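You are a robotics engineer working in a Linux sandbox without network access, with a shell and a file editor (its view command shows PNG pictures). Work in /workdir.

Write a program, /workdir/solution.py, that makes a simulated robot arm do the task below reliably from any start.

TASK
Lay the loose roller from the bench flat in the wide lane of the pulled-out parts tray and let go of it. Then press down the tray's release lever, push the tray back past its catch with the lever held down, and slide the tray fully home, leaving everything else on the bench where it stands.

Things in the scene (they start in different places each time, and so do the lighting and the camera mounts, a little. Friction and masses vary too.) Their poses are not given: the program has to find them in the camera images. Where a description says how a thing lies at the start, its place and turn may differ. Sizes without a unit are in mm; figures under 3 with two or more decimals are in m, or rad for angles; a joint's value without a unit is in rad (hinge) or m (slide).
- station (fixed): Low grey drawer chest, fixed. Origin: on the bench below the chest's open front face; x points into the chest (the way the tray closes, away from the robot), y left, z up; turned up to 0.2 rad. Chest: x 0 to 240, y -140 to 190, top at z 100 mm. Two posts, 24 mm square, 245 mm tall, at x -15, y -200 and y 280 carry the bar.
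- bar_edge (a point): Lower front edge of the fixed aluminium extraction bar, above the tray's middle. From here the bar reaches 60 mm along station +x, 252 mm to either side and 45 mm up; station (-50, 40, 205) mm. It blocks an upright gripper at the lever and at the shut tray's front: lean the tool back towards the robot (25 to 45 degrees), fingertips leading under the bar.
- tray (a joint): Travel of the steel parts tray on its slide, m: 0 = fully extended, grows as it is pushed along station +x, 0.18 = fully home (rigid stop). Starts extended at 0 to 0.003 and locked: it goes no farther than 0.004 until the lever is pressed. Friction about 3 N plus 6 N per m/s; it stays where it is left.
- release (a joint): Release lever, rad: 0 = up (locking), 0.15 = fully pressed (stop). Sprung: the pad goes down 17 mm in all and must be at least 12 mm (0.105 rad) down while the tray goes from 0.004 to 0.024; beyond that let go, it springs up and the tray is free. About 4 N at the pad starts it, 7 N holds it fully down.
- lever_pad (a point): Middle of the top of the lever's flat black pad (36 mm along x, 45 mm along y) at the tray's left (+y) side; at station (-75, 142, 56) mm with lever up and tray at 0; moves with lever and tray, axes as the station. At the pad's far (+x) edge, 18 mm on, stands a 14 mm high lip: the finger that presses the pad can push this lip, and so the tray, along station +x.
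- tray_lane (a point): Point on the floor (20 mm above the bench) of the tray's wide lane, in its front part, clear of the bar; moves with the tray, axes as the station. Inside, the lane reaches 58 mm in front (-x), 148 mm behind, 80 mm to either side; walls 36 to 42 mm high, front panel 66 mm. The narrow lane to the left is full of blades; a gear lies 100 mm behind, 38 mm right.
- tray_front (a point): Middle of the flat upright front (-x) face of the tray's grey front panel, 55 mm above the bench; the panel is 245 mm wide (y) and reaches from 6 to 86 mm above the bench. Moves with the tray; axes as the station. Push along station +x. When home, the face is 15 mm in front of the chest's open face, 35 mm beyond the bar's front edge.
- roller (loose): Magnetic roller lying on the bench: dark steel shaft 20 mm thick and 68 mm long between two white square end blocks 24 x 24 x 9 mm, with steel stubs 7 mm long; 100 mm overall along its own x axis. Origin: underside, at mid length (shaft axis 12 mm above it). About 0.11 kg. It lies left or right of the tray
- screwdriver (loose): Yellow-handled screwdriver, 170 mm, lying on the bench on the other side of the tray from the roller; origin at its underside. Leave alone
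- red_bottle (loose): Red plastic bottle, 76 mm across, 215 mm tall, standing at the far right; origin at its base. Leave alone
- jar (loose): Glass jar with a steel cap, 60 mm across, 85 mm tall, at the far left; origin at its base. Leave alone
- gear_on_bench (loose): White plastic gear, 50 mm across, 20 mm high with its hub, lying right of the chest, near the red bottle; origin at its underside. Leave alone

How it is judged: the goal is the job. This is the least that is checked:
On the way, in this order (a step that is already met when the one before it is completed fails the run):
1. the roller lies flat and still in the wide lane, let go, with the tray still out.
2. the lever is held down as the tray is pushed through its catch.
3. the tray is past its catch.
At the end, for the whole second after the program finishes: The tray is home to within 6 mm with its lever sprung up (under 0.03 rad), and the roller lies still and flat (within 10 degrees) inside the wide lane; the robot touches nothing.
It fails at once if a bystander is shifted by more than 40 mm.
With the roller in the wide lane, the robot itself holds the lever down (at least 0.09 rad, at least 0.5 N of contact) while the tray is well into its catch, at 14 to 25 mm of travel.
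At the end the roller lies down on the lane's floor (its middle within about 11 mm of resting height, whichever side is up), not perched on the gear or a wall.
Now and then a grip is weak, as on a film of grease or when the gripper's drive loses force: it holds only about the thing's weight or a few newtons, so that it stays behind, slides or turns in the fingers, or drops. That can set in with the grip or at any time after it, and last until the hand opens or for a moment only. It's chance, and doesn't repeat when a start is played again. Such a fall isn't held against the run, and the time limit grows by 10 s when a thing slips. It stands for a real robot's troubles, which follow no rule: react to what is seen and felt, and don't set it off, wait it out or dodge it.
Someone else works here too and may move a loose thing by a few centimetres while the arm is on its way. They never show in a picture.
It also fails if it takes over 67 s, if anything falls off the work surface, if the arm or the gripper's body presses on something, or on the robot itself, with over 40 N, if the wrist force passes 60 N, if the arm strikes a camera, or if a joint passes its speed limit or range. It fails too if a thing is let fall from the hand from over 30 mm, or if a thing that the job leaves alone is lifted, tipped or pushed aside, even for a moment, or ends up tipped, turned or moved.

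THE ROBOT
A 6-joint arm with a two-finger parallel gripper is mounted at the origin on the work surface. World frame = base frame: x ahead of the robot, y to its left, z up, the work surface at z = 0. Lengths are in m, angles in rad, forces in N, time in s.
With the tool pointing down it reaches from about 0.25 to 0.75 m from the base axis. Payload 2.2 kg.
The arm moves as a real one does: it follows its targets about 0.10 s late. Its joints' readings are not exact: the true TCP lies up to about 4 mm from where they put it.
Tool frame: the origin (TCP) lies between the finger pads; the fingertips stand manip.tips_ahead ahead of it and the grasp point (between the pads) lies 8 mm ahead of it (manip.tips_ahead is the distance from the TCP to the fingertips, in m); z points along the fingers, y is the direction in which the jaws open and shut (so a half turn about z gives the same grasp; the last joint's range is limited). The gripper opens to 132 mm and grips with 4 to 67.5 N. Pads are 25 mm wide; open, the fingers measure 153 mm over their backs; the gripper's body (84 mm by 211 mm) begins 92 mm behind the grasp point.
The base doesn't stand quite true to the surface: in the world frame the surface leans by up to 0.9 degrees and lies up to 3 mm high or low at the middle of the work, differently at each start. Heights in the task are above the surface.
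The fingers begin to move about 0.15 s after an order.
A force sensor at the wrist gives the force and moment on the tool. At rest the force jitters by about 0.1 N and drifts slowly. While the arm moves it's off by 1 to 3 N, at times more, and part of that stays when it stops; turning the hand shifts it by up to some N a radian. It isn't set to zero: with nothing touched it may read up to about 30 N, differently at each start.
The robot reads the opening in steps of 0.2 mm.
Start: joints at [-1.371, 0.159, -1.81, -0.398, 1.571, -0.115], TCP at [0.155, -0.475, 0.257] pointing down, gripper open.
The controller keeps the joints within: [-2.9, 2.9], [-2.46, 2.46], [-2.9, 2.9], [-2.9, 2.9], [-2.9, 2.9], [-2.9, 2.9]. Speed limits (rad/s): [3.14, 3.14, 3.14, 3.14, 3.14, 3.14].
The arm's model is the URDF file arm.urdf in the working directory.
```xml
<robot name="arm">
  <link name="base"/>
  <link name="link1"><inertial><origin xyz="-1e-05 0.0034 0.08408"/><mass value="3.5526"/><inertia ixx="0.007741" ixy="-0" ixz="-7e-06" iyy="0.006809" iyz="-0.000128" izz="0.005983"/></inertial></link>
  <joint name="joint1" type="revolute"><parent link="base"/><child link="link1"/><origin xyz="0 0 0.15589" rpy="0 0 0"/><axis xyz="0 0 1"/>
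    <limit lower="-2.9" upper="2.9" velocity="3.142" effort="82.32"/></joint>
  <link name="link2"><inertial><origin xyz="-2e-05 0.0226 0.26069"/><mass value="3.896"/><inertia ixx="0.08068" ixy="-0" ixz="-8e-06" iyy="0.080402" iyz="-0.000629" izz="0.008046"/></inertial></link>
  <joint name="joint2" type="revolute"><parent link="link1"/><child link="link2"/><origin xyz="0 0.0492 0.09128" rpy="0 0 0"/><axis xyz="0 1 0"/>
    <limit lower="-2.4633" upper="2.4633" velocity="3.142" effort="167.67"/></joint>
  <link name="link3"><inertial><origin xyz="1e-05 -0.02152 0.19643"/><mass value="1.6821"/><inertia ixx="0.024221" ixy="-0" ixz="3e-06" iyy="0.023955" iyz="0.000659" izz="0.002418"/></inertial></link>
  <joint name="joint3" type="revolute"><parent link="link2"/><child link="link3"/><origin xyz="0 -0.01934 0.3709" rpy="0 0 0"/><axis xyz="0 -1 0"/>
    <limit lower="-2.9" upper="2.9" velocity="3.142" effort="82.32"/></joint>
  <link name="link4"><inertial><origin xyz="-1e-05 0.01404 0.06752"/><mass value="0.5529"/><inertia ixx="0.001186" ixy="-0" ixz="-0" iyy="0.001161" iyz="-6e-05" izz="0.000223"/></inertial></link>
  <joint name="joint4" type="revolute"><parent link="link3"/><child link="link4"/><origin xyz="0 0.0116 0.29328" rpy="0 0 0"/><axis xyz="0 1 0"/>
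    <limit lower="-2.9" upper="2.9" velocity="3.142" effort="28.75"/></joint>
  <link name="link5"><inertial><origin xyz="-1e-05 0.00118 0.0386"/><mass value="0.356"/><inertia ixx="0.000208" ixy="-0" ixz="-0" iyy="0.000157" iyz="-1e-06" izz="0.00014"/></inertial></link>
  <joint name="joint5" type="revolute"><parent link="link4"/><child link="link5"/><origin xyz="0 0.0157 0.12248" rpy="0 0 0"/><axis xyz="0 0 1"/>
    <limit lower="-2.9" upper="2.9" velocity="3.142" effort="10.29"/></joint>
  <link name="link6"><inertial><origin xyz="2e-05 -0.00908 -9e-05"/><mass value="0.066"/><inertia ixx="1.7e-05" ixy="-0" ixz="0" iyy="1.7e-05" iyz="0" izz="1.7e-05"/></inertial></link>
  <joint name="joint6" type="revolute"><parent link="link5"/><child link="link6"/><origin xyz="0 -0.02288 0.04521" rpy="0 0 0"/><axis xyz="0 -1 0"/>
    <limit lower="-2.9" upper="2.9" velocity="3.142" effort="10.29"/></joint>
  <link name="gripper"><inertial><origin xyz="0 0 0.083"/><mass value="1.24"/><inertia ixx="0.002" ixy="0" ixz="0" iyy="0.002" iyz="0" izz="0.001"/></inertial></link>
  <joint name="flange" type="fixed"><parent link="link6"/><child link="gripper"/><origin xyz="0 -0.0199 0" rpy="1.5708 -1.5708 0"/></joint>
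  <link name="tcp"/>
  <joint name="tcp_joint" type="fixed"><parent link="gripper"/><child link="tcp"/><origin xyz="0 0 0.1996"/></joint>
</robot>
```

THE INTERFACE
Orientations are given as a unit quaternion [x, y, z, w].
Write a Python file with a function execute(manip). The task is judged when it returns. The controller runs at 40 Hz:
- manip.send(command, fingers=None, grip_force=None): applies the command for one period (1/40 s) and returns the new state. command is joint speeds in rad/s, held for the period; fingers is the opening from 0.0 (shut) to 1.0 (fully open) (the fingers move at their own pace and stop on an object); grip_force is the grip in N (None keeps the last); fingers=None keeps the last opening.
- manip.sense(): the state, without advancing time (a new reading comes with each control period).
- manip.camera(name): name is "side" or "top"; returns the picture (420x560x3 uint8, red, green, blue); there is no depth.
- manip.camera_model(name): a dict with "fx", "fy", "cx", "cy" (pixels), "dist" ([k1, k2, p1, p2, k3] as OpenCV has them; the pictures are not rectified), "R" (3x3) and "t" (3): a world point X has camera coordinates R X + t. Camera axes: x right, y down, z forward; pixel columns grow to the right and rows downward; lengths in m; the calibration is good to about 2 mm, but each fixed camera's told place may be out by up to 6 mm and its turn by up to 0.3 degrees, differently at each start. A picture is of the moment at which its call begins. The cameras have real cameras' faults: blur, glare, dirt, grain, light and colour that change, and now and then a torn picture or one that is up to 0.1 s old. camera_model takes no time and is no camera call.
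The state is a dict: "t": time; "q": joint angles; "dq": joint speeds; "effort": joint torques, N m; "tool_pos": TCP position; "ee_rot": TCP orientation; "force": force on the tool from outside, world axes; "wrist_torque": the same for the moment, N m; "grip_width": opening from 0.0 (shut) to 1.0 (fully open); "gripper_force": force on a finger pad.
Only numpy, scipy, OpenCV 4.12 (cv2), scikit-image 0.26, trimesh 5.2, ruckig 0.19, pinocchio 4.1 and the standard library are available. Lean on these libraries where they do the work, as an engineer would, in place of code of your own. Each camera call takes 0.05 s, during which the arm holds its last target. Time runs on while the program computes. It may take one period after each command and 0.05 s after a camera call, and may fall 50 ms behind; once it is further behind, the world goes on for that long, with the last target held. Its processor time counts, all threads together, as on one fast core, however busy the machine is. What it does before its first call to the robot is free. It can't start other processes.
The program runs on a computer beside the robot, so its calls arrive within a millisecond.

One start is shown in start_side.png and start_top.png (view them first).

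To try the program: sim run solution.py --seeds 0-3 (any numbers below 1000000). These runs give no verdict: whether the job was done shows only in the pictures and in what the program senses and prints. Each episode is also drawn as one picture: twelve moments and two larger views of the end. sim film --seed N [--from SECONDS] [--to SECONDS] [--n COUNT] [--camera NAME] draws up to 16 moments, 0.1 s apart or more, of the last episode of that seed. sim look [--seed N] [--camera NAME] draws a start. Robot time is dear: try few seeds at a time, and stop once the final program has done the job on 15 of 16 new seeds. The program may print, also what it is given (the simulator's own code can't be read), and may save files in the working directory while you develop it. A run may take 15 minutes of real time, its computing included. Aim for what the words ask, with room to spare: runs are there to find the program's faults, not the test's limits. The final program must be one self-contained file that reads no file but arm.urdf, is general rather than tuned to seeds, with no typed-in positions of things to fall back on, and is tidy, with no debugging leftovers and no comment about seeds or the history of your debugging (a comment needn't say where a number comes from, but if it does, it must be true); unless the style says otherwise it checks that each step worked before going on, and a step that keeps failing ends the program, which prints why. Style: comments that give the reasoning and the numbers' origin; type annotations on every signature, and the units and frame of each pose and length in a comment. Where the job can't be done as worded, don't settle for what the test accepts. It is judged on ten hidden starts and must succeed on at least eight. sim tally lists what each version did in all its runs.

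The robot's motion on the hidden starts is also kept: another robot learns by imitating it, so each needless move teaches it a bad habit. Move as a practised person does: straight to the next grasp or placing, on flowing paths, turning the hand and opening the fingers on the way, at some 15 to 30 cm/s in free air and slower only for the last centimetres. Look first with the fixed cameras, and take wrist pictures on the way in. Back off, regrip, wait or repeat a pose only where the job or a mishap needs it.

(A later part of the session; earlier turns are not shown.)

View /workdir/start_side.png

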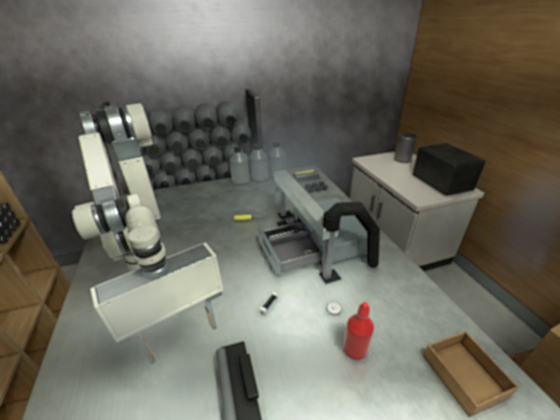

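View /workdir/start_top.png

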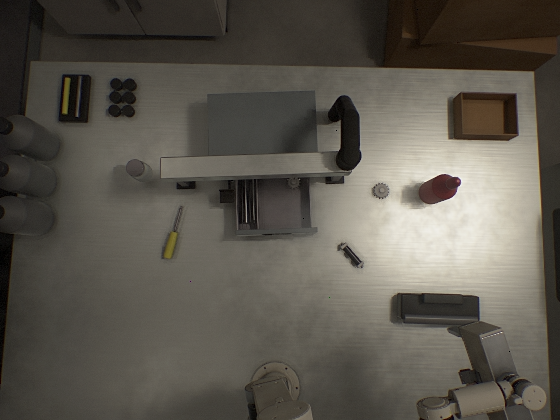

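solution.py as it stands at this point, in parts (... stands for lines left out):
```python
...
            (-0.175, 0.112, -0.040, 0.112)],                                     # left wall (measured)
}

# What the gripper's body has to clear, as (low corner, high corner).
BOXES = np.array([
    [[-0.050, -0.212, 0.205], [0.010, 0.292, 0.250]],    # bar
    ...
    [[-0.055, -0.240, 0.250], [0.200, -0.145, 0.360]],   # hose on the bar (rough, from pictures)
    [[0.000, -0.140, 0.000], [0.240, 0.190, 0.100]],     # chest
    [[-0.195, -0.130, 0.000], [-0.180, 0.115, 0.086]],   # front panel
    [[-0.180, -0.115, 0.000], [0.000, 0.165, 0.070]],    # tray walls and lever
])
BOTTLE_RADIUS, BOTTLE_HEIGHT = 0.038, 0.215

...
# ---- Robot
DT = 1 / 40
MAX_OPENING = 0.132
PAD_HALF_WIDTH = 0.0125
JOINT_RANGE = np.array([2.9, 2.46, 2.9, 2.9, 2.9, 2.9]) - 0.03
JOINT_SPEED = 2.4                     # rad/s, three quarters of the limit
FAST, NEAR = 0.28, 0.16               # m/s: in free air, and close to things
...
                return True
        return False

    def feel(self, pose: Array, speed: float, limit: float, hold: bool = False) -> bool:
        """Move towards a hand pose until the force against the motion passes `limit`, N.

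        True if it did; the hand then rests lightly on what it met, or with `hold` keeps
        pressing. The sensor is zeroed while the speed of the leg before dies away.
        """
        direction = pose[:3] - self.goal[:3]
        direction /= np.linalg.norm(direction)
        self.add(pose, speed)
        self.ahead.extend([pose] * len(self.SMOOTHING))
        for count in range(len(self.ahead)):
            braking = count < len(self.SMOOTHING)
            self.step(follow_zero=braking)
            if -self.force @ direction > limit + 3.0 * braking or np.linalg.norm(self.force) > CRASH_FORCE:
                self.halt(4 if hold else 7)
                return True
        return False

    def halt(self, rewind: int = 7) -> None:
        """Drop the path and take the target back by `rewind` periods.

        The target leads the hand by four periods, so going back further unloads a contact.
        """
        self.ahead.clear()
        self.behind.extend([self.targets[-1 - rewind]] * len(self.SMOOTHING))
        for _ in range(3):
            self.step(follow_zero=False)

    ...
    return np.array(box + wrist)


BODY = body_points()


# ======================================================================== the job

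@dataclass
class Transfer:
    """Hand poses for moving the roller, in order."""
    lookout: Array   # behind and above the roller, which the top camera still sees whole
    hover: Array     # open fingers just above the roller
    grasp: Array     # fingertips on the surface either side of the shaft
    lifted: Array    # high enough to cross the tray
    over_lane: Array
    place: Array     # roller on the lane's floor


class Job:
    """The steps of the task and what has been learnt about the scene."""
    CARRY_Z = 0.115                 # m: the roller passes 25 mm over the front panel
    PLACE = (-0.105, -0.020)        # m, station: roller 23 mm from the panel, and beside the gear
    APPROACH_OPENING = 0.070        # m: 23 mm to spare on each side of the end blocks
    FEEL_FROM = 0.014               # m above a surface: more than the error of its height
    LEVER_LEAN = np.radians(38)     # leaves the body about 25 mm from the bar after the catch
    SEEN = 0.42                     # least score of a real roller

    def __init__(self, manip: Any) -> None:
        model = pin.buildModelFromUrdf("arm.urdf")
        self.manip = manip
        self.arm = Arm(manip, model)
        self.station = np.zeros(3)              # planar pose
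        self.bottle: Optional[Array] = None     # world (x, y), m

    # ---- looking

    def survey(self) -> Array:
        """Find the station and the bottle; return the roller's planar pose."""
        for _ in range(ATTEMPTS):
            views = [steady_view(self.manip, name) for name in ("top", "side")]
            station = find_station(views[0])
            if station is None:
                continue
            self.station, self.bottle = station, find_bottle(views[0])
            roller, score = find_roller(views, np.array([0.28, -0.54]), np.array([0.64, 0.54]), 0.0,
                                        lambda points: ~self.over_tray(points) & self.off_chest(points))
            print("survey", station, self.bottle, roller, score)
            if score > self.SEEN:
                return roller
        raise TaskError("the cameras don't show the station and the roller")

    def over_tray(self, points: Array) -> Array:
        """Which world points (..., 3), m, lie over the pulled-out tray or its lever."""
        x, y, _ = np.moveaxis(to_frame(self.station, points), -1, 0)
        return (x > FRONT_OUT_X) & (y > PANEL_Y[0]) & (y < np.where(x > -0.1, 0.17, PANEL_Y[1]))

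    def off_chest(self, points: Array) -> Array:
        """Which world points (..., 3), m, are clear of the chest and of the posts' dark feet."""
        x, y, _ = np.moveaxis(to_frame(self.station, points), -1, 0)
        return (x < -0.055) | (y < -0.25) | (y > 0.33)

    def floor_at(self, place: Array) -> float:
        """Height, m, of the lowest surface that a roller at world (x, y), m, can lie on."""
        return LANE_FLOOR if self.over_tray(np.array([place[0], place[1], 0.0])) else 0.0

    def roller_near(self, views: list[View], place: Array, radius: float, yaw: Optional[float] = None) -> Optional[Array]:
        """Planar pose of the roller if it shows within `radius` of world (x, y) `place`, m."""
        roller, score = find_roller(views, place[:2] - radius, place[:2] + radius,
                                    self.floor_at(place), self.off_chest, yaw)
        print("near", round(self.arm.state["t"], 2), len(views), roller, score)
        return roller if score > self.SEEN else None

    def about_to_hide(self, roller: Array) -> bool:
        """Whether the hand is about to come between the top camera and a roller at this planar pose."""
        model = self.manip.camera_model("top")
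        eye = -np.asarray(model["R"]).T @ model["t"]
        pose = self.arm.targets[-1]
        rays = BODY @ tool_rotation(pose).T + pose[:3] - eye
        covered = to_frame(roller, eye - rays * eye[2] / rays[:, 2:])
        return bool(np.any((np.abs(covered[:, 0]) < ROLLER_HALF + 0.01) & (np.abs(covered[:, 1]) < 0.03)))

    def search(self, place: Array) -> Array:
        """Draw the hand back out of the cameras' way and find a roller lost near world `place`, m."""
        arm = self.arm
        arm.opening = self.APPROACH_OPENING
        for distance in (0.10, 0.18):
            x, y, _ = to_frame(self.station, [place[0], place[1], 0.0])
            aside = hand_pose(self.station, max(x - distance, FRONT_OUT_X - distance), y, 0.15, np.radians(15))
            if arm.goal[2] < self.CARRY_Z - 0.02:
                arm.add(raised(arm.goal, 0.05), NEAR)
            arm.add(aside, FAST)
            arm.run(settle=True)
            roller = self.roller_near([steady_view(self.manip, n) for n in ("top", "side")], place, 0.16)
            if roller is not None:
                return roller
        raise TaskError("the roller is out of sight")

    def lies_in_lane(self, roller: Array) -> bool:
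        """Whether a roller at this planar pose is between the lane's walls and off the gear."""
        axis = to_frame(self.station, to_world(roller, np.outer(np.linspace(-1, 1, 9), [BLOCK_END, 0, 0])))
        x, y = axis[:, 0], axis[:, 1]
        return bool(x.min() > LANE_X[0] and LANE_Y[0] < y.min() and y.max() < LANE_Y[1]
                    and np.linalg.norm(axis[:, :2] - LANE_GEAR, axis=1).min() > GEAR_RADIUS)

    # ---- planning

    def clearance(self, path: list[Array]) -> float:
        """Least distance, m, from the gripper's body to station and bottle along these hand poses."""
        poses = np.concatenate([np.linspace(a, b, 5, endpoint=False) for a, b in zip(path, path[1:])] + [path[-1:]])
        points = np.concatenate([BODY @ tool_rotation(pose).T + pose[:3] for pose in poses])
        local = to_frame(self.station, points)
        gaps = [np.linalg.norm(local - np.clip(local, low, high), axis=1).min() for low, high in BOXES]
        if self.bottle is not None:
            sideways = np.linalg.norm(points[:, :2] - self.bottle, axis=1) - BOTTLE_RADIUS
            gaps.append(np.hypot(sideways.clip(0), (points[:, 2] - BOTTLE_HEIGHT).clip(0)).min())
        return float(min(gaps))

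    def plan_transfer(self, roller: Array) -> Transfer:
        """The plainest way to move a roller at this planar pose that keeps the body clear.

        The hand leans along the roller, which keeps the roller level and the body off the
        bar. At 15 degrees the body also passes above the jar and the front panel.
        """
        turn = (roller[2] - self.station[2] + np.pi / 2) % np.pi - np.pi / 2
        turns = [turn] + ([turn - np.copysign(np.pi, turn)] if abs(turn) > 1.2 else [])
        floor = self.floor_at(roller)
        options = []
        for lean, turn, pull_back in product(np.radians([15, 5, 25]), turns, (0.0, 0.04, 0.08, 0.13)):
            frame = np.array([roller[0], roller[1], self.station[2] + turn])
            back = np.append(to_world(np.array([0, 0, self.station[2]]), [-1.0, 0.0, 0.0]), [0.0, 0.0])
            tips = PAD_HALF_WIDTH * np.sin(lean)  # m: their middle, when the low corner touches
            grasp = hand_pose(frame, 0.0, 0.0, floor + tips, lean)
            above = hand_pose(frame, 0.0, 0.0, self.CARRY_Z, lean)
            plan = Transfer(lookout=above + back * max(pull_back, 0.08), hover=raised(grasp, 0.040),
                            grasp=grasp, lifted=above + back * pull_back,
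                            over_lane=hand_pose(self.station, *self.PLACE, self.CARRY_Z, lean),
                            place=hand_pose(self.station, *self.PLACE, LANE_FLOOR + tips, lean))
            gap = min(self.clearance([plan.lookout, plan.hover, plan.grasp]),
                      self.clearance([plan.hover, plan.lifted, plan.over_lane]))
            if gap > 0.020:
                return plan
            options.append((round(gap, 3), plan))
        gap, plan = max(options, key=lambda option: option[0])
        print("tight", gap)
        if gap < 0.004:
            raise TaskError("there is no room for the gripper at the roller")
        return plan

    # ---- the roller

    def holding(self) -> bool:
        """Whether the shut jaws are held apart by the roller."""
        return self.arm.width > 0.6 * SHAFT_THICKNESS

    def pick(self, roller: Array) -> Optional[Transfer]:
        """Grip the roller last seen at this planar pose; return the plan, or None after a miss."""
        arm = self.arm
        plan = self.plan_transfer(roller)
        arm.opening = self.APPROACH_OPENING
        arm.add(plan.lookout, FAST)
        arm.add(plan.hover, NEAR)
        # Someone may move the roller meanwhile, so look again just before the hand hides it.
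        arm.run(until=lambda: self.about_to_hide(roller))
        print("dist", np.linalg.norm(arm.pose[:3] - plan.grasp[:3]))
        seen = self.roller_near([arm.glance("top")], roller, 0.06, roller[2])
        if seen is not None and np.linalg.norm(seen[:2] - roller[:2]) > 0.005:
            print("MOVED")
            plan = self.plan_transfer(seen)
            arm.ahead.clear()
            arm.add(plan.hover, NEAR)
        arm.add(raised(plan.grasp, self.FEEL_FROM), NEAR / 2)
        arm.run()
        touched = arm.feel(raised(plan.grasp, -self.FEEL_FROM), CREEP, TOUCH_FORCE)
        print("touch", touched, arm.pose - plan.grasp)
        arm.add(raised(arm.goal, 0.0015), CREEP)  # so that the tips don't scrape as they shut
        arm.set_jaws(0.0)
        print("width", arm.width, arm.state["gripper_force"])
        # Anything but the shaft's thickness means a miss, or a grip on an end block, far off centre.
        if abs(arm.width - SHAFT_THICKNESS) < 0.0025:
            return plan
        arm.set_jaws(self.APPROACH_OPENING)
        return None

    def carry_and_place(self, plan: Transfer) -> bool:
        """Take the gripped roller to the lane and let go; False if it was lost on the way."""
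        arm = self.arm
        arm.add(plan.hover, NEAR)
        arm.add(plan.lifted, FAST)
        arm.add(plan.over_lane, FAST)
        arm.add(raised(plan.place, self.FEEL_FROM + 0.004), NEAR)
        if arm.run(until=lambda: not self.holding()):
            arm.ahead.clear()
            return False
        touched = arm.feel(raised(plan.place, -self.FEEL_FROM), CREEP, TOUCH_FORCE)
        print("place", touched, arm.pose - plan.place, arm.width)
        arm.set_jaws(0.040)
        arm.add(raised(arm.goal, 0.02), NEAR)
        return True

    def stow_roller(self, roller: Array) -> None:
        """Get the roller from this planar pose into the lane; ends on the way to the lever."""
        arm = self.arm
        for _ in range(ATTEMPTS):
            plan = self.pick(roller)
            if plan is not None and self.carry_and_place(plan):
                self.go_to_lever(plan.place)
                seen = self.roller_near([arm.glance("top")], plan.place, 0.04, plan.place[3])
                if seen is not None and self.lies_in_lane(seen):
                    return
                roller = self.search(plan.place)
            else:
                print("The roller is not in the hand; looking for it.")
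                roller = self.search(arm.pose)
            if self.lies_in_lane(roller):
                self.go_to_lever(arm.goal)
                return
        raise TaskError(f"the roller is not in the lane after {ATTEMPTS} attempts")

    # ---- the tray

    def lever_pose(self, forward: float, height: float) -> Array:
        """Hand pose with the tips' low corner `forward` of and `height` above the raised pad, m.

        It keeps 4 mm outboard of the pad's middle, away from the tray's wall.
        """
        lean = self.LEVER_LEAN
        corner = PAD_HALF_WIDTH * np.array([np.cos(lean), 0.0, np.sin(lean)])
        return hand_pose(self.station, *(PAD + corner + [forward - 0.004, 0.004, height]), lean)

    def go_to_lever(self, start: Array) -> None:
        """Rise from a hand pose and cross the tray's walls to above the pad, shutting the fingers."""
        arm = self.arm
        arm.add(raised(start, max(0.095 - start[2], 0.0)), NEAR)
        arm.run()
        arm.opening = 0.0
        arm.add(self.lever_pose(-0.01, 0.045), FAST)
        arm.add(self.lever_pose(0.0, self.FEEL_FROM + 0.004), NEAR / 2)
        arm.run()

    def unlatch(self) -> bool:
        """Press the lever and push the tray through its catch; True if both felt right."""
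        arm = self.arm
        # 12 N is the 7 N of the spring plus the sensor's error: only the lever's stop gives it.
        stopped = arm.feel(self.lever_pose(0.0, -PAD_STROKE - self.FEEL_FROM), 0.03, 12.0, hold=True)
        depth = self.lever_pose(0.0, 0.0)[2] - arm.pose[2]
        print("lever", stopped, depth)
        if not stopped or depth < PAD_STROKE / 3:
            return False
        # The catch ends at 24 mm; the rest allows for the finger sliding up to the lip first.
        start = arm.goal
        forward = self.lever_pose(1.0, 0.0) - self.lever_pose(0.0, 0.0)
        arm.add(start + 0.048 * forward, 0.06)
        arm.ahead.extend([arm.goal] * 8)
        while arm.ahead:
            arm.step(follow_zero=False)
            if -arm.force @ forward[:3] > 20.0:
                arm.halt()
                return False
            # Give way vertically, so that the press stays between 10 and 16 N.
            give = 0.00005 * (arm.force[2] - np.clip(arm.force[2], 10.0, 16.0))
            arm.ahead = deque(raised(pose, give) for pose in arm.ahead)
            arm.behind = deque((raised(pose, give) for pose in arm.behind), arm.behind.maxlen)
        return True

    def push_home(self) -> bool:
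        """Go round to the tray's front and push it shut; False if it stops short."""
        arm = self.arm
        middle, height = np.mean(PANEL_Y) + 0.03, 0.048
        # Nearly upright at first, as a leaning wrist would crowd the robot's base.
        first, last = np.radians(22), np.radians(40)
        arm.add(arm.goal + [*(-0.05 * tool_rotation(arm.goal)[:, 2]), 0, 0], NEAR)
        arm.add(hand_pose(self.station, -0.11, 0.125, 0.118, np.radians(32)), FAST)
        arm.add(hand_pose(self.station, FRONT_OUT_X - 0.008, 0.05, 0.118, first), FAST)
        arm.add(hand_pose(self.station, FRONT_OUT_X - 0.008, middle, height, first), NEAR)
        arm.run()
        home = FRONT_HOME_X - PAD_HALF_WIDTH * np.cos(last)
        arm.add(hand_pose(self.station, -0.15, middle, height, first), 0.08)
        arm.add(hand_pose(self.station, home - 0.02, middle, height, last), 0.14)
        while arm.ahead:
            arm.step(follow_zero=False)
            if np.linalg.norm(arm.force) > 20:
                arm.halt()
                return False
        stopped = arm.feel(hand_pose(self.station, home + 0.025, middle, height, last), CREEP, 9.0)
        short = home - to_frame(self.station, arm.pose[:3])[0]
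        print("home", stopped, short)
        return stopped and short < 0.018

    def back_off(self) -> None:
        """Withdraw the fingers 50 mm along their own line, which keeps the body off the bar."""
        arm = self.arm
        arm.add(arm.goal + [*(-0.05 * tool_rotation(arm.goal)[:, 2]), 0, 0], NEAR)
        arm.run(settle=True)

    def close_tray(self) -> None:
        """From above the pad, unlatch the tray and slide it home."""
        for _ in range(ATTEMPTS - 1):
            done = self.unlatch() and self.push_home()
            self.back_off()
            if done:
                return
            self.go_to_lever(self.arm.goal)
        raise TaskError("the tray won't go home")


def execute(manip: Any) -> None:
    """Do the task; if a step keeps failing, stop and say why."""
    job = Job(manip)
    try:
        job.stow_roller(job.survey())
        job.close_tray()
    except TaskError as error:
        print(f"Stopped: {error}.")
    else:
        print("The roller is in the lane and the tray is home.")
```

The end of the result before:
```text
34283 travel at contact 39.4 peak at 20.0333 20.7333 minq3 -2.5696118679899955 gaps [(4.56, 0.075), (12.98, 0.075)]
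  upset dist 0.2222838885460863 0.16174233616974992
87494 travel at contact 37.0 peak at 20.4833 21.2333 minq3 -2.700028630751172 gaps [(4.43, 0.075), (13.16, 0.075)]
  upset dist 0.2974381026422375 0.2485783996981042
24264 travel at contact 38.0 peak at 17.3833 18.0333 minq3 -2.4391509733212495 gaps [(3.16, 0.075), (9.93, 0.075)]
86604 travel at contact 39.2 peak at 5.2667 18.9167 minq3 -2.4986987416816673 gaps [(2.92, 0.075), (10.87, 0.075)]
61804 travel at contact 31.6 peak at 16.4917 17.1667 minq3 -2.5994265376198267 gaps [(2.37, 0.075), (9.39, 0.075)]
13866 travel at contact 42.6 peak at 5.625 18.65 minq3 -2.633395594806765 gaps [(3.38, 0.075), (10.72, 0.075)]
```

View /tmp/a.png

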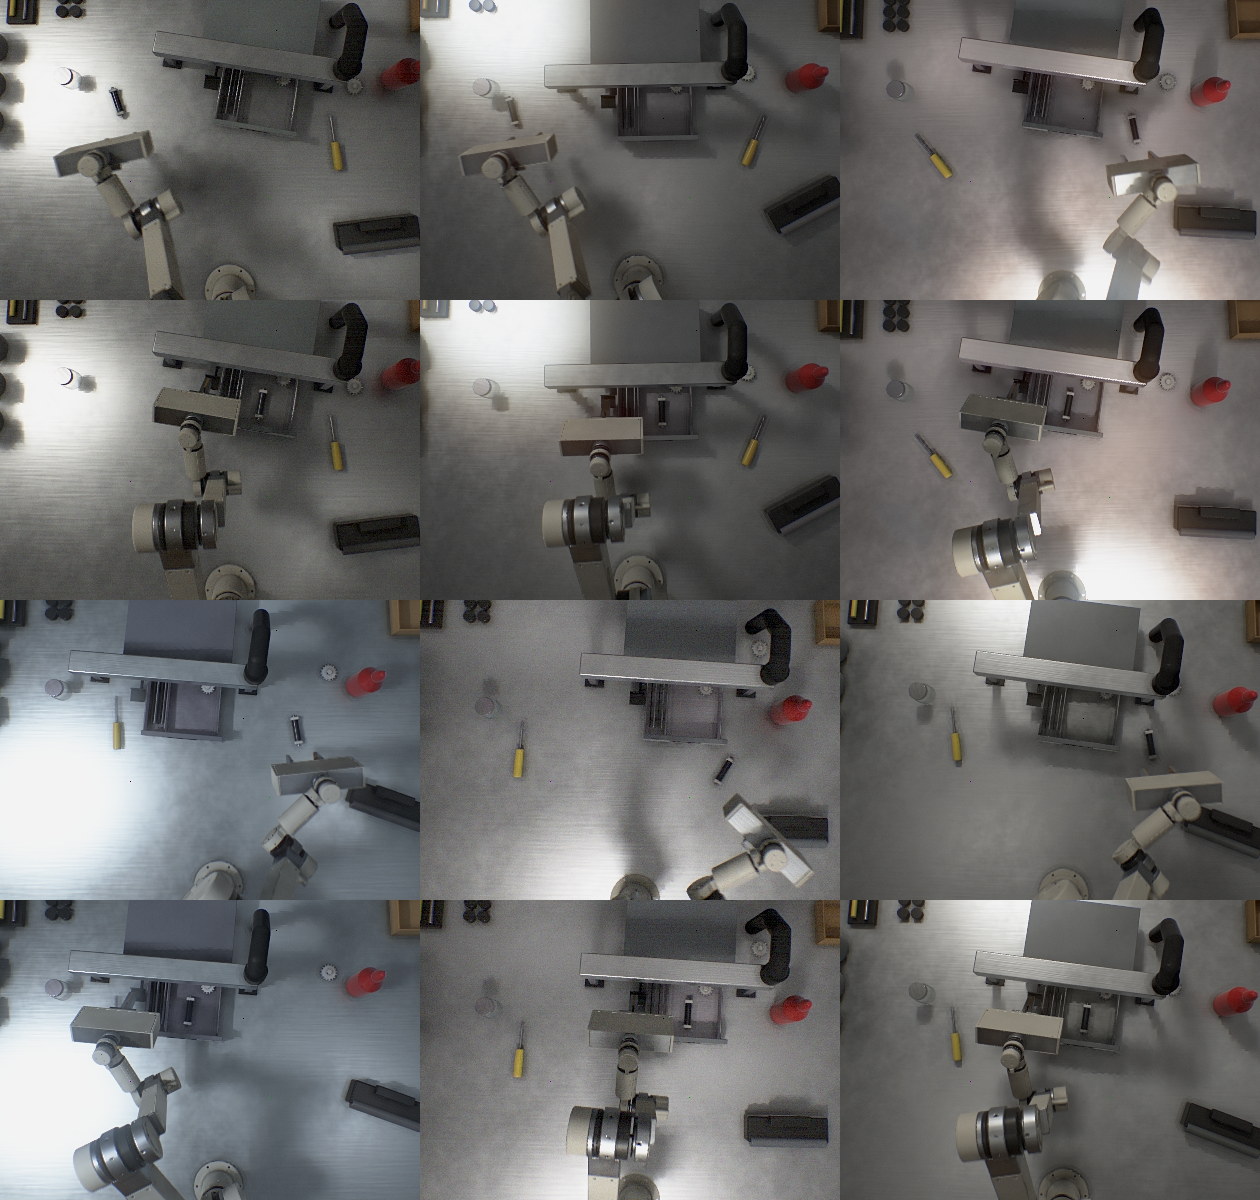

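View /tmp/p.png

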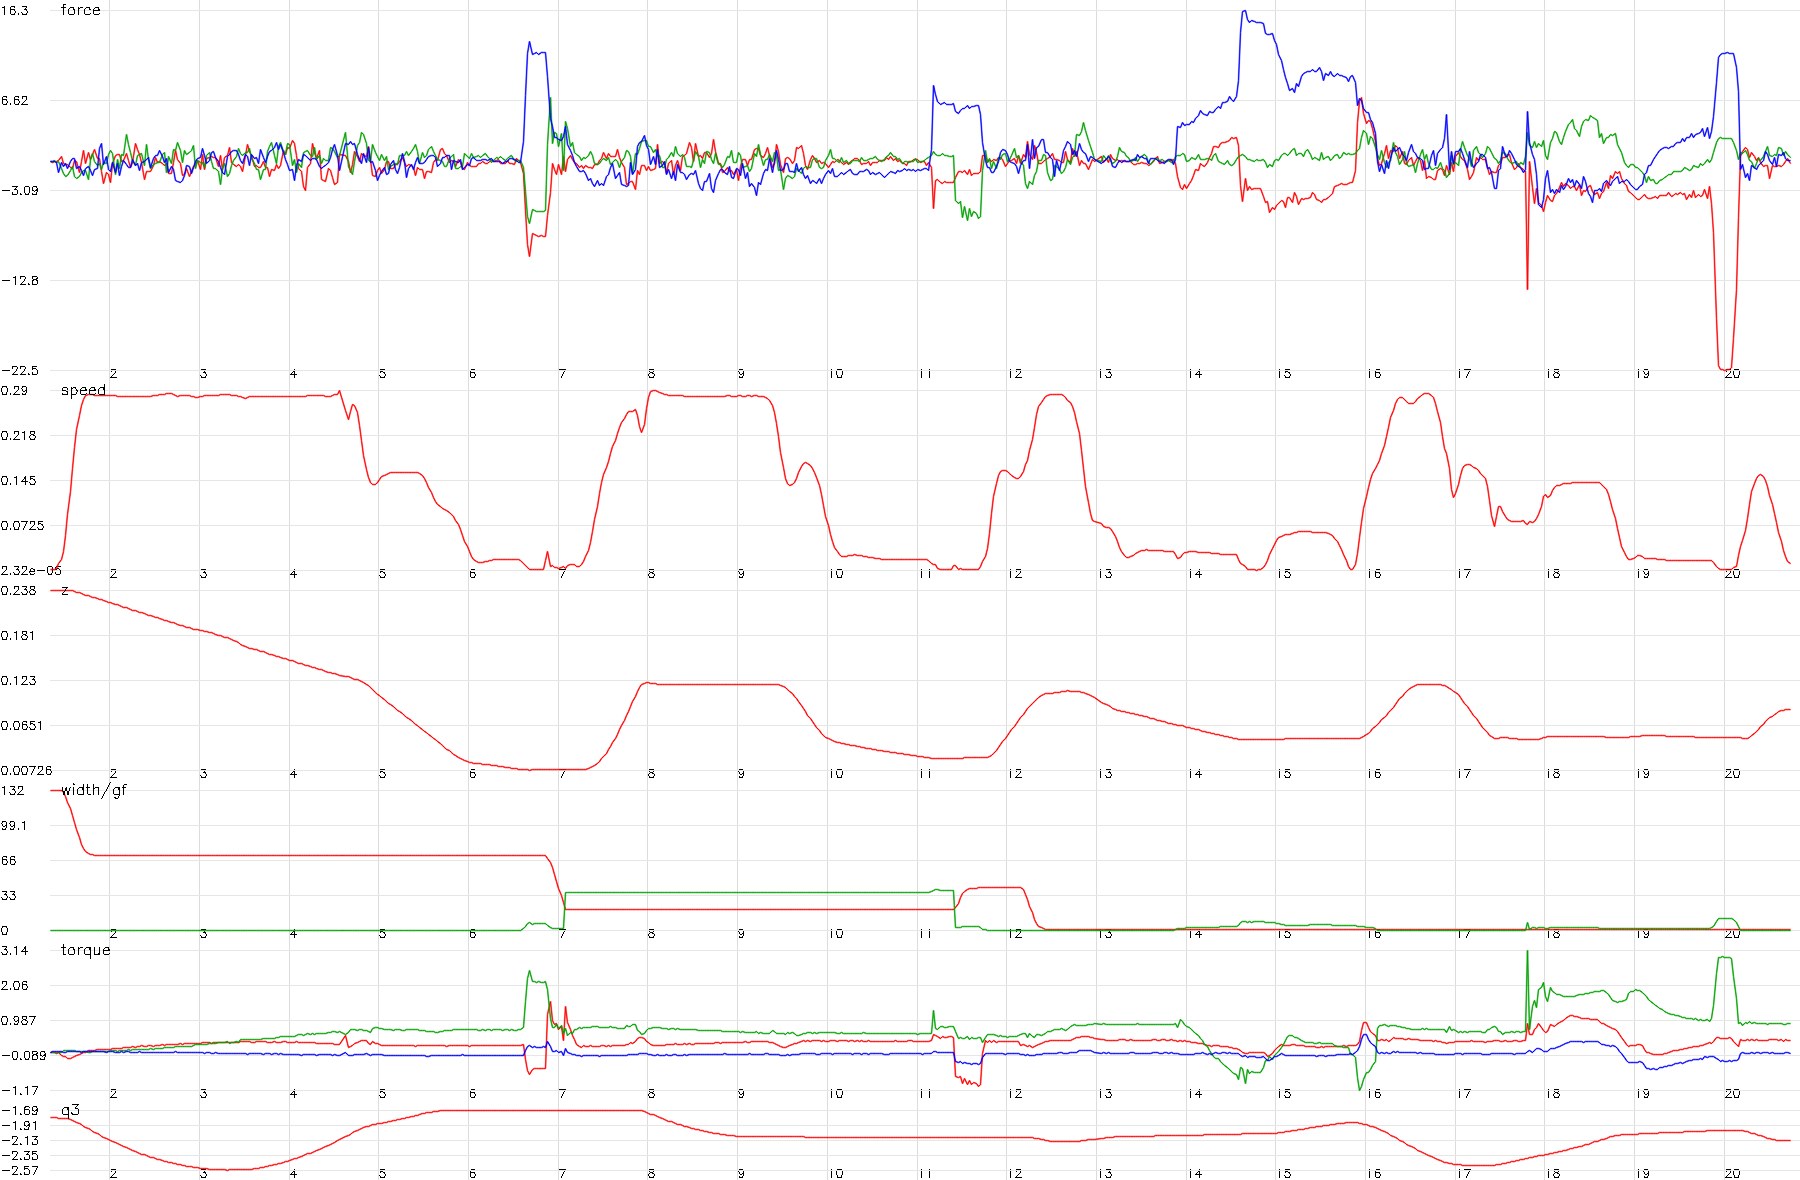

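```bash
cd /workdir; python3 - <<'E'
s=open('solution.py').read()
def rep(a,b):
    global s
    assert s.count(a)==1,a
    s=s.replace(a,b)
def between(a,b,new):
    global s
    i=s.index(a); j=s.index(b,i); s=s[:i]+new+s[j:]
rep("""    [[-0.180, -0.115, 0.000], [0.000, 0.165, 0.070]],    # tray walls and lever
""","""    [[-0.180, -0.116, 0.000], [0.000, -0.112, 0.062]],   # tray's right wall
    [[-0.180, 0.048, 0.000], [0.000, 0.115, 0.062]],     # narrow lane
    [[-0.093, 0.115, 0.000], [0.000, 0.165, 0.070]],     # lever
""")
rep("# What the gripper's body has to clear, as (low corner, high corner).","# What the hand has to clear, as (low corner, high corner); the tray's parts are measured.")
rep("PAD_HALF_WIDTH = 0.0125\n","FINGER_HALF_WIDTH, FINGER_THICKNESS = 0.0125, 0.0105\nMIN_RADIUS = 0.34                     # from the base axis: nearer, the elbow folds almost shut\n")
s=s.replace("PAD_HALF_WIDTH","FINGER_HALF_WIDTH")
between("    def feel(","    def halt(",'''    def feel(self, pose: Array, speed: float, limit: float, hold: bool = False) -> bool:
        """Go on towards a hand pose until the force against the motion passes `limit`, N.

        True if it did; the hand then rests lightly on what it met, or with `hold` keeps
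        pressing. While faster legs before this one die away the sensor errs more, so it is
        still being zeroed and only a firmer contact counts.
        """
        direction = pose[:3] - self.goal[:3]
        direction /= np.linalg.norm(direction)
        braking = len(self.ahead) + len(self.SMOOTHING)
        self.add(pose, speed)
        self.ahead.extend([pose] * len(self.SMOOTHING))
        for count in range(len(self.ahead)):
            self.step(follow_zero=count < braking)
            firm_enough = limit + (4.0 if count < braking else 0.0)
            if -self.force @ direction > firm_enough or np.linalg.norm(self.force) > CRASH_FORCE:
                self.halt(4 if hold else 7)
                return True
        return False

    def shift(self, height: float) -> None:
        """Move the whole path, past and future, up by `height`, m, at once."""
        self.ahead = deque(raised(pose, height) for pose in self.ahead)
        self.behind.extend([raised(pose, height) for pose in self.behind])

''')
rep("BODY = body_points()\n",'''BODY = body_points()


def finger_points(opening: float) -> Array:
    """Points (n, 3), m, over the fingers' backs at this opening, m, from the tips in tool axes."""
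    back = opening / 2 + FINGER_THICKNESS
    return np.array(list(product((-FINGER_HALF_WIDTH, FINGER_HALF_WIDTH), (-back, back),
                                 np.linspace(0, -0.09, 7))))
''')
i=s.index("# ======================================================================== the job")
s=s[:i]+'''# ======================================================================== the job

@dataclass
class Transfer:
    """Hand poses for moving the roller, in order, and the opening, m, to approach it with."""
    lookout: Array   # behind and above the roller, so that the top camera sees it until late
    hover: Array     # open fingers just above the roller
    grasp: Array     # fingertips on the surface either side of the shaft
    lifted: Array    # high enough to cross the tray
    over_lane: Array
    place: Array     # roller on the lane's floor
    opening: float


class Job:
    """The steps of the task and what has been learnt about the scene."""
    CARRY_Z = 0.115                 # m: the roller passes about 25 mm over the front panel
    PLACE = (-0.096, -0.014)        # m, station: 32 mm free to the panel, 19 mm to the gear
    WIDE, NARROW = 0.070, 0.044     # m of opening: 23 or 10 mm to spare beside each end block
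    FEEL_FROM = 0.012               # m before a surface: about the worst error of its place
    LEVER_LEAN = np.radians(40)     # leaves the body 25 mm from the bar when it lifts off the pad
    SEEN, SURE = 0.42, 0.52         # roller scores: least of a real one; needs no second opinion

    def __init__(self, manip: Any) -> None:
        model = pin.buildModelFromUrdf("arm.urdf")
        self.manip = manip
        self.arm = Arm(manip, model)
        self.station = np.zeros(3)              # planar pose
        self.bottle: Optional[Array] = None     # world (x, y), m
        # Where the tips' low corner is to land (m, station): a little short of the pad's middle,
        # which brings their high corner to the lip, and a little outboard, away from the tray's wall.
        self.aim = PAD + [-0.004, 0.004, 0.0]

    # ---- looking

    def steady_views(self) -> list[View]:
        """Top and side view, with the arm at rest."""
        return [steady_view(self.manip, name) for name in ("top", "side")]

    def survey(self) -> Array:
        """Find the station and the bottle; return the roller's planar pose."""
        for _ in range(ATTEMPTS):
            views = self.steady_views()
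            station = find_station(views[0])
            if station is None:
                continue
            self.station, self.bottle = station, find_bottle(views[0])
            # The box (world, m) is the bench within reach ahead of the robot.
            roller, score = find_roller(views, np.array([0.28, -0.54]), np.array([0.64, 0.54]), 0.0,
                                        lambda points: ~self.over_tray(points) & self.off_chest(points))
            print("survey", station, self.bottle, roller, score) #D
            if score > self.SEEN:
                return roller
        raise TaskError("the cameras don't show the station and the roller")

    def over_tray(self, points: Array) -> Array:
        """Which world points (..., 3), m, lie over the pulled-out tray."""
        x, y, _ = np.moveaxis(to_frame(self.station, points), -1, 0)
        return (x > FRONT_OUT_X) & (y > PANEL_Y[0]) & (y < PANEL_Y[1])

    def off_chest(self, points: Array) -> Array:
        """Which world points (..., 3), m, are clear of the chest, the posts' dark feet and the pad."""
        x, y, _ = np.moveaxis(to_frame(self.station, points), -1, 0)
        on_pad = (x > PAD[0] - 0.02) & (np.abs(y - PAD[1]) < 0.025)
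        return ((x < -0.055) | (y < -0.25) | (y > 0.33)) & ~on_pad

    def floor_at(self, place: Array) -> float:
        """Height, m, of the lowest surface that a roller at world (x, y), m, can lie on."""
        return LANE_FLOOR if self.over_tray(np.array([place[0], place[1], 0.0])) else 0.0

    def roller_near(self, views: list[View], place: Array, radius: float,
                    yaw: Optional[float] = None) -> tuple[Array, float]:
        """Planar pose and score of the best match within `radius` of world (x, y) `place`, m."""
        found = find_roller(views, place[:2] - radius, place[:2] + radius,
                            self.floor_at(place), self.off_chest, yaw)
        print("near", round(self.arm.state["t"], 2), len(views), found) #D
        return found

    def glimpse(self, expected: Array) -> Optional[Array]:
        """Without stopping, find the roller within 55 mm of this planar pose; None if it doesn't show."""
        top = self.arm.glance("top")
        roller, score = self.roller_near([top], expected, 0.055, expected[2])
        if score < self.SURE:
            roller, score = self.roller_near([top, self.arm.glance("side")], expected, 0.055, expected[2])
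        return roller if score > self.SEEN else None

    def about_to_hide(self, roller: Array) -> bool:
        """Whether the hand is about to come between the top camera and a roller at this planar pose."""
        model = self.manip.camera_model("top")
        eye = -np.asarray(model["R"]).T @ model["t"]
        pose = self.arm.targets[-2]
        rays = BODY @ tool_rotation(pose).T + pose[:3] - eye
        covered = to_frame(roller, eye - rays * eye[2] / rays[:, 2:])
        return bool(np.any((np.abs(covered[:, 0]) < ROLLER_HALF + 0.01) & (np.abs(covered[:, 1]) < 0.03)))

    def search(self, place: Array) -> Array:
        """Draw the hand back out of the cameras' way; planar pose of a roller lost near world `place`, m."""
        arm = self.arm
        arm.opening = self.WIDE
        clear_z = self.CARRY_Z if self.floor_at(arm.goal) > 0 else 0.045
        arm.add(raised(arm.goal, max(clear_z - arm.goal[2], 0.0)), NEAR)
        bearing = np.arctan2(place[1], place[0])
        radius = max(np.hypot(*place[:2]) - 0.14, MIN_RADIUS - 0.03)  # the elbow is freer higher up
        # If the first stand still hides the roller, try again from nearer the middle of the bench.
        for direction in (bearing, bearing - np.copysign(0.6, bearing)):
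            arm.add(np.array([radius * np.cos(direction), radius * np.sin(direction), 0.18,
                              np.clip(arm.goal[3], direction - 0.5, direction + 0.5), np.radians(15)]), FAST)
            arm.run(settle=True)
            roller, score = self.roller_near(self.steady_views(), place, 0.16)
            if score > self.SEEN:
                return roller
        raise TaskError("the roller is out of sight")

    def lies_in_lane(self, roller: Array) -> bool:
        """Whether a roller at this planar pose is between the lane's walls and off the gear."""
        axis = to_frame(self.station, to_world(roller, np.outer(np.linspace(-1, 1, 9), [BLOCK_END, 0, 0])))
        x, y = axis[:, 0], axis[:, 1]
        return bool(x.min() > LANE_X[0] and LANE_Y[0] < y.min() and y.max() < LANE_Y[1]
                    and np.linalg.norm(axis[:, :2] - LANE_GEAR, axis=1).min() > GEAR_RADIUS)

    # ---- planning

    def clearance(self, shape: Array, path: list[Array]) -> float:
        """Least distance, m, from tool points `shape` (n, 3), m, to station and bottle along hand poses."""
        poses = np.concatenate([np.linspace(a, b, 6) for a, b in zip(path, path[1:])])
        points = np.concatenate([shape @ tool_rotation(pose).T + pose[:3] for pose in poses])
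        local = to_frame(self.station, points)
        gaps = [np.linalg.norm(local - np.clip(local, low, high), axis=1).min() for low, high in BOXES]
        if self.bottle is not None:
            sideways = np.linalg.norm(points[:, :2] - self.bottle, axis=1) - BOTTLE_RADIUS
            gaps.append(np.hypot(sideways.clip(0), (points[:, 2] - BOTTLE_HEIGHT).clip(0)).min())
        return float(min(gaps))

    def draft_transfer(self, roller: Array, lean: float, pull_back: float) -> Transfer:
        """Poses to move a roller at this planar pose, drawing it back by `pull_back`, m, as it rises."""
        back = -np.array([np.cos(self.station[2]), np.sin(self.station[2]), 0.0, 0.0, 0.0])
        tips = FINGER_HALF_WIDTH * np.sin(lean)  # m: height of their middle when the low corner touches
        grasp = hand_pose(roller, 0.0, 0.0, self.floor_at(roller) + tips, lean)
        above = hand_pose(roller, 0.0, 0.0, self.CARRY_Z, lean)
        stand_off = np.clip(np.hypot(*roller[:2]) - MIN_RADIUS, 0.0, 0.08)
        x, y = self.PLACE
        plan = Transfer(lookout=above + back * max(pull_back, stand_off), hover=raised(grasp, 0.045),
                        grasp=grasp, lifted=above + back * pull_back,
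                        over_lane=hand_pose(self.station, x - 0.012, y, self.CARRY_Z, lean),
                        place=hand_pose(self.station, x, y, LANE_FLOOR + tips, lean), opening=self.WIDE)
        # Next to the tray's walls, come down steeply, and if need be with the fingers closer together.
        if self.clearance(finger_points(self.WIDE), [plan.lookout, plan.hover, grasp]) < 0.012:
            plan.lookout = plan.lifted
            if self.clearance(finger_points(self.WIDE), [plan.lookout, plan.hover, grasp]) < 0.012:
                plan.opening = self.NARROW
        return plan

    def plan_transfer(self, roller: Array) -> Transfer:
        """The plainest way to move a roller at this planar pose that keeps the gripper's body clear.

        The hand leans along the roller, which keeps the roller level and the body off the
        bar. At 15 degrees the body's low edge, at 95 mm, still passes over jar and front panel.
        """
        turn = (roller[2] - self.station[2] + np.pi / 2) % np.pi - np.pi / 2
        turns = [turn] + ([turn - np.copysign(np.pi, turn)] if abs(turn) > 1.2 else [])
        options = []
        for lean, turn, pull_back in product(np.radians([15, 5, 25]), turns, (0.0, 0.04, 0.08, 0.13)):
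            plan = self.draft_transfer(np.array([*roller[:2], self.station[2] + turn]), lean, pull_back)
            gap = self.clearance(BODY, [plan.lookout, plan.hover, plan.grasp, plan.hover,
                                        plan.lifted, plan.over_lane])
            if gap > 0.018:
                return plan
            options.append((round(gap, 3), plan))
        gap, plan = max(options, key=lambda option: option[0])
        print("tight", gap) #D
        if gap < 0.004:
            raise TaskError("there is no room for the gripper at the roller")
        return plan

    def swing_to(self, pose: Array) -> None:
        """Queue a fast move to a hand pose: straight, or bowed out where that would pass near the base."""
        line = np.linspace(self.arm.goal, pose, 9)[1:]
        radii = np.hypot(line[:, 0], line[:, 1])
        bow = np.sin(np.linspace(0, np.pi, 9)[1:])
        line[:, :2] *= (1 + bow * max(MIN_RADIUS - radii[bow > 0.5].min(), 0.0) / radii)[:, None]
        for waypoint in line:
            self.arm.add(waypoint, FAST)

    # ---- the roller

    def holding(self) -> bool:
        """Whether the shut jaws are held apart by the roller."""
        return self.arm.width > 0.6 * SHAFT_THICKNESS

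    def pick(self, roller: Array) -> Optional[Transfer]:
        """Grip the roller last seen at this planar pose; return the plan, or None after a miss."""
        arm = self.arm
        plan = self.plan_transfer(roller)
        arm.opening, arm.grip_force = plan.opening, GRIP_FORCE
        self.swing_to(plan.lookout)
        # A roller that has fallen onto the tray may lie on top of a wall: feel for it all the way down.
        perched = self.floor_at(roller) > 0
        if not perched:
            arm.add(plan.hover, NEAR)
            # Someone may move the roller meanwhile, so look again just before the hand hides it.
            arm.run(until=lambda: self.about_to_hide(roller))
            print("dist", np.linalg.norm(arm.pose[:3] - plan.grasp[:3])) #D
            seen = self.glimpse(roller)
            if seen is not None and np.linalg.norm(seen[:2] - roller[:2]) > 0.005:
                print("MOVED") #D
                plan = self.plan_transfer(seen)
                arm.opening = plan.opening
                arm.ahead.clear()
                if np.linalg.norm((arm.goal - plan.grasp)[:2]) > np.linalg.norm((plan.lookout - plan.grasp)[:2]):
                    arm.add(plan.lookout, FAST)
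                arm.add(plan.hover, NEAR)
            arm.add(raised(plan.grasp, BLOCK_SIZE + 0.006), NEAR)
        arm.run()
        # Slow enough from here that a finger may land on the roller without harm.
        arm.add(raised(plan.grasp, self.FEEL_FROM), 0.04)
        arm.feel(raised(plan.grasp, -self.FEEL_FROM), CREEP, TOUCH_FORCE)
        print("touch", arm.pose - plan.grasp) #D
        if arm.pose[2] - plan.grasp[2] > self.FEEL_FROM + 0.003 and not perched:
            return None
        arm.add(raised(arm.goal, 0.0015), CREEP)  # so that the tips don't scrape as they shut
        arm.set_jaws(0.0)
        print("width", arm.width, arm.state["gripper_force"]) #D
        # Anything but the shaft's thickness means a miss, or a grip on an end block, far off centre.
        if abs(arm.width - SHAFT_THICKNESS) < 0.0025:
            return plan
        arm.set_jaws(plan.opening)
        return None

    def carry(self, plan: Transfer) -> bool:
        """Take the gripped roller to just above the lane's floor; False if it was lost on the way."""
        arm = self.arm
        arm.add(raised(plan.hover, max(arm.goal[2] - plan.grasp[2], 0.0)), NEAR)
        arm.add(plan.lifted, FAST)
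        arm.add(plan.over_lane, FAST)
        arm.add(raised(plan.place, self.FEEL_FROM + 0.002), NEAR)
        lost = arm.run(until=lambda: not self.holding())
        arm.ahead.clear()
        return not lost

    def set_down(self, plan: Transfer) -> bool:
        """Lower the roller until it is felt on the floor and let go; False if it slipped out first."""
        arm = self.arm
        below = raised(plan.place, -self.FEEL_FROM)
        touched = arm.feel(below, CREEP, TOUCH_FORCE)
        if touched and arm.pose[2] - plan.place[2] > 0.008:
            # Too early: the roller has turned in the fingers. In a light grip the floor turns it back.
            arm.grip_force = 6.0
            touched = arm.feel(below, CREEP, 2 * TOUCH_FORCE)
        print("place", touched, arm.pose - plan.place, arm.width) #D
        if not touched or arm.pose[2] - plan.place[2] > 0.025:
            raise TaskError("the lane's floor is not where the cameras put it")
        still_held = self.holding()
        arm.set_jaws(self.NARROW)
        return still_held

    def stow_roller(self, roller: Array) -> None:
        """Get the roller from this planar pose into the lane; ends on the way down to the lever."""
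        arm = self.arm
        for _ in range(ATTEMPTS):
            plan = self.pick(roller)
            if plan is not None and self.carry(plan) and self.set_down(plan):
                self.go_to_lever()
                # Touch has shown the roller on the floor; the cameras overrule that only
                # if they see it elsewhere, as glare may hide it.
                seen = self.glimpse(plan.place[[0, 1, 3]])
                if seen is None or self.lies_in_lane(seen):
                    return
                roller = self.search(seen)
            else:
                print("The roller is not in the hand; looking for it.")
                roller = self.search(arm.pose)
            if self.lies_in_lane(roller):
                self.go_to_lever()
                return
        raise TaskError(f"the roller is not in the lane after {ATTEMPTS} attempts")

    # ---- the tray

    def lever_pose(self, forward: float, height: float) -> Array:
        """Hand pose with the tips' low corner `forward` of the aim and `height` above the raised pad, m."""
        lean = self.LEVER_LEAN
        middle = self.aim + FINGER_HALF_WIDTH * np.array([np.cos(lean), 0.0, np.sin(lean)])
        return hand_pose(self.station, *(middle + [forward, 0.0, height]), lean)

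    def go_to_lever(self) -> None:
        """Rise, cross the tray's walls while shutting the fingers, and start down towards the pad."""
        arm = self.arm
        arm.add(raised(arm.goal, max(0.100 - arm.goal[2], 0.0)), NEAR)
        arm.run()
        arm.opening, arm.grip_force = 0.0, GRIP_FORCE
        arm.add(self.lever_pose(-0.01, 0.045), FAST)
        arm.add(self.lever_pose(0.0, self.FEEL_FROM + 0.006), NEAR)
        arm.run()

    def press_lever(self) -> bool:
        """Press the pad down to its stop. After a miss, correct the aim and return False."""
        # 12 N is the spring's 7 N plus more than the sensor's error: only a hard stop gives it.
        stopped = self.arm.feel(self.lever_pose(0.0, -PAD_STROKE - self.FEEL_FROM), 0.035, 12.0, hold=True)
        depth = self.lever_pose(0.0, 0.0)[2] - self.arm.pose[2]
        print("lever", stopped, depth) #D
        if not stopped:                 # off the pad's front or outer edge
            self.aim += [0.008, -0.008, 0.0]
        elif depth < 0.4 * PAD_STROKE:  # on the tray's wall or the lip
            self.aim += [-0.006, 0.008, 0.0]
        else:
            return True
        return False

    def push_through_catch(self) -> bool:
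        """Push the tray with the pad held down; False if it jams or the finger leaves the pad."""
        arm = self.arm
        start = arm.goal
        forward = self.lever_pose(1.0, 0.0) - self.lever_pose(0.0, 0.0)
        # The catch ends at 24 mm; the rest allows for the finger sliding up to the lip first.
        arm.add(start + 0.046 * forward, 0.07)
        arm.ahead.extend([arm.goal] * 5)
        while arm.ahead:
            arm.step(follow_zero=False)
            press = arm.force[2]
            if -arm.force @ forward[:3] > 18.0 or abs(arm.goal[2] - start[2]) > 0.007:
                arm.halt()
                self.aim[0] += max((arm.goal - start) @ forward - 0.005, 0.0)  # the pad went along
                return False
            # Give way vertically, 0.05 mm per N and period, to keep the press between 10 and 16 N.
            arm.shift(0.00005 * (press - np.clip(press, 10.0, 16.0)))
        return True

    def withdraw(self) -> None:
        """Queue 50 mm back along the fingers' own line, which keeps the body off the bar."""
        pose = self.arm.goal
        pose[:3] -= 0.05 * tool_rotation(pose)[:, 2]
        self.arm.add(pose, NEAR)

    def unlatch(self) -> None:
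        """From above the pad, take the tray past its catch and start lifting off the lever."""
        for _ in range(ATTEMPTS):
            done = self.press_lever() and self.push_through_catch()
            # Straight up first: drawing back on the rising pad would drag the tray out again.
            self.arm.add(raised(self.arm.goal, PAD_STROKE), NEAR)
            self.withdraw()
            if done:
                return
            self.go_to_lever()
        self.arm.run(settle=True)
        raise TaskError("the tray won't pass its catch")

    def push_home(self) -> None:
        """Swing over the front panel, push the tray until it stops, and let go of it."""
        arm = self.arm
        y, z = np.mean(PANEL_Y) + 0.03, 0.048  # m, station: near the panel's middle, on the lever's side
        # The tool is nearer upright at first, as a leaning wrist would crowd the robot's base.
        first, last = np.radians(22), np.radians(40)
        before = FRONT_OUT_X + 0.002  # m, station: the tray is at least 24 mm in by now
        home = FRONT_HOME_X - FINGER_HALF_WIDTH * np.cos(last)
        arm.add(hand_pose(self.station, -0.11, 0.125, 0.118, np.radians(32)), FAST)
        arm.add(hand_pose(self.station, before, y + 0.03, 0.118, first), FAST)
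        arm.add(hand_pose(self.station, before, y, z, first), NEAR)
        arm.run()
        arm.add(hand_pose(self.station, before + 0.04, y, z, first), 0.08)  # meet the panel gently
        arm.add(hand_pose(self.station, home - self.FEEL_FROM - 0.004, y, z, last), 0.14)
        arm.run()
        for _ in range(2):
            # The sensor's zero takes up the sliding friction, so only the stop gives this force.
            stopped = arm.feel(hand_pose(self.station, home + 0.02, y, z, last), CREEP, 2 * TOUCH_FORCE)
            short = home - to_frame(self.station, arm.pose[:3])[0]
            print("home", stopped, short) #D
            if short < self.FEEL_FROM:
                break
        self.withdraw()
        arm.run(settle=True)
        if not stopped or short > self.FEEL_FROM:
            raise TaskError(f"the tray's stop was not felt where home should be ({short * 1000:.0f} mm short)")


def execute(manip: Any) -> None:
    """Do the task; if a step keeps failing, stop and say why."""
    job = Job(manip)
    try:
        job.stow_roller(job.survey())
        job.unlatch()
        job.push_home()
    except TaskError as error:
        print(f"Stopped: {error}.")
    else:
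        print("The roller is in the lane and the tray is home.")
'''
open('solution.py','w').write(s)
E
cat > kin.py <<'E'
# offline sweep with ideal tracking: joint ranges, joint speeds, clearances
import numpy as np,pinocchio as pin,solution as S,pickle,builtins
from scipy.spatial.transform import Rotation as Ro
np.set_printoptions(precision=3,suppress=True,linewidth=170)
d=pickle.load(open('data/p00.pkl','rb')); m=pin.buildModelFromUrdf('arm.urdf');D=m.createData();f=m.getFrameId('tcp')
S.print=lambda *a:None
class M:
    tips_ahead=.019
    def __init__(s): s.q=d['s']['q'].copy(); s.L=[]; s.F=np.zeros(3); s.send(np.zeros(6),1,1)
    def sense(s): return s.st
    def camera_model(s,n): return d[n+'_m']
    def send(s,c,fi,g):
        s.q=s.q+c/40; pin.framesForwardKinematics(m,D,s.q); T=D.oMf[f]
        s.st=dict(t=0,q=s.q,tool_pos=T.translation.copy(),ee_rot=Ro.from_matrix(T.rotation).as_quat(),force=s.F,grip_width=max(fi,.147))
        B=S.BODY@T.rotation.T+T.translation+T.rotation[:,2]*.019
        def seg(P,a,b): t=np.clip((P-a)@(b-a)/((b-a)@(b-a)),0,1); return np.linalg.norm(P-a-t[:,None]*(b-a),axis=1).min()
        o=[D.oMi[k].translation for k in range(7)]
        s.L.append([*s.q,np.abs(c).max(),seg(B,o[0],np.array([0,0,.25])),seg(B[:-24],o[3],o[4]),seg(o[4][None],o[0],np.array([0,0,.25])),o[4][2]]); s.P=getattr(s,'P',[])+[B]
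        return s.st
rng=np.random.default_rng(0); R=[]
for i in range(150):
    mm=M(); j=S.Job(mm); j.station=np.array([rng.uniform(.585,.69),rng.uniform(-.15,.12),rng.uniform(-.2,.2)]); j.bottle=np.array([rng.uniform(.56,.68),rng.uniform(-.51,-.4)])
    while 1:
        b=rng.choice([-1,1])*rng.uniform(.4,.9); r=rng.uniform(.42,.66); ro=np.array([r*np.cos(b),r*np.sin(b),rng.uniform(-.7,1.3)]); l=S.to_frame(j.station,[*ro[:2],0])
        if (l[1]>.19 or l[1]<-.2 or l[0]<-.26) and np.linalg.norm(ro[:2]-j.bottle)>.15 and (l[0]<-.1 or l[1]>.39 and l[0]<-.01): break
    j.glimpse=lambda e:None; a=j.arm
    def feel(p,sp,lim,hold=False): a.add(p+(a.goal-p)/np.linalg.norm((a.goal-p)[:3])*(.02 if abs(p[2]-.048)<1e-6 else .012),sp); a.run(settle=True); mm.F=np.array([0,0,12.*hold]); a.state['force']=mm.F; return True
    a.feel=feel
    try: j.stow_roller(ro); j.unlatch(); j.push_home(); e=''
    except S.TaskError as x: e=str(x)
    L=np.array(mm.L); P=S.to_frame(j.station,np.concatenate(mm.P)); gaps=[np.linalg.norm(P-np.clip(P,lo,hi),axis=1).min() for lo,hi in S.BOXES]
    P=np.concatenate(mm.P); gb=np.hypot((np.linalg.norm(P[:,:2]-j.bottle,axis=1)-.038).clip(0),(P[:,2]-.215).clip(0)).min()
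    R.append([*np.abs(L[:,:7]).max(0),*L[:,7:].min(0),min(gaps),gb])
    if e or min(gaps)<.012 or gb<.015 or R[-1][2]>2.8: print(i,j.station,ro,l,e,np.argmin(gaps),np.array(R[-1]))
R=np.array(R); print('max',R[:,:7].max(0),'min body-base, body-forearm, j4-base, j4z, gap, bottle',R[:,7:].min(0),np.median(R[:,7:],0))
E
OMP_NUM_THREADS=1 python3 kin.py
```

```text
Traceback (most recent call last):
  File "/workdir/kin.py", line 29, in <module>
    try: j.stow_roller(ro); j.unlatch(); j.push_home(); e=''
         ~~~~~~~~~~~~~^^^^
  File "/workdir/solution.py", line 722, in stow_roller
    plan = self.pick(roller)
  File "/workdir/solution.py", line 684, in pick
    print("width", arm.width, arm.state["gripper_force"]) #D
                              ~~~~~~~~~^^^^^^^^^^^^^^^^^
KeyError: 'gripper_force'
```

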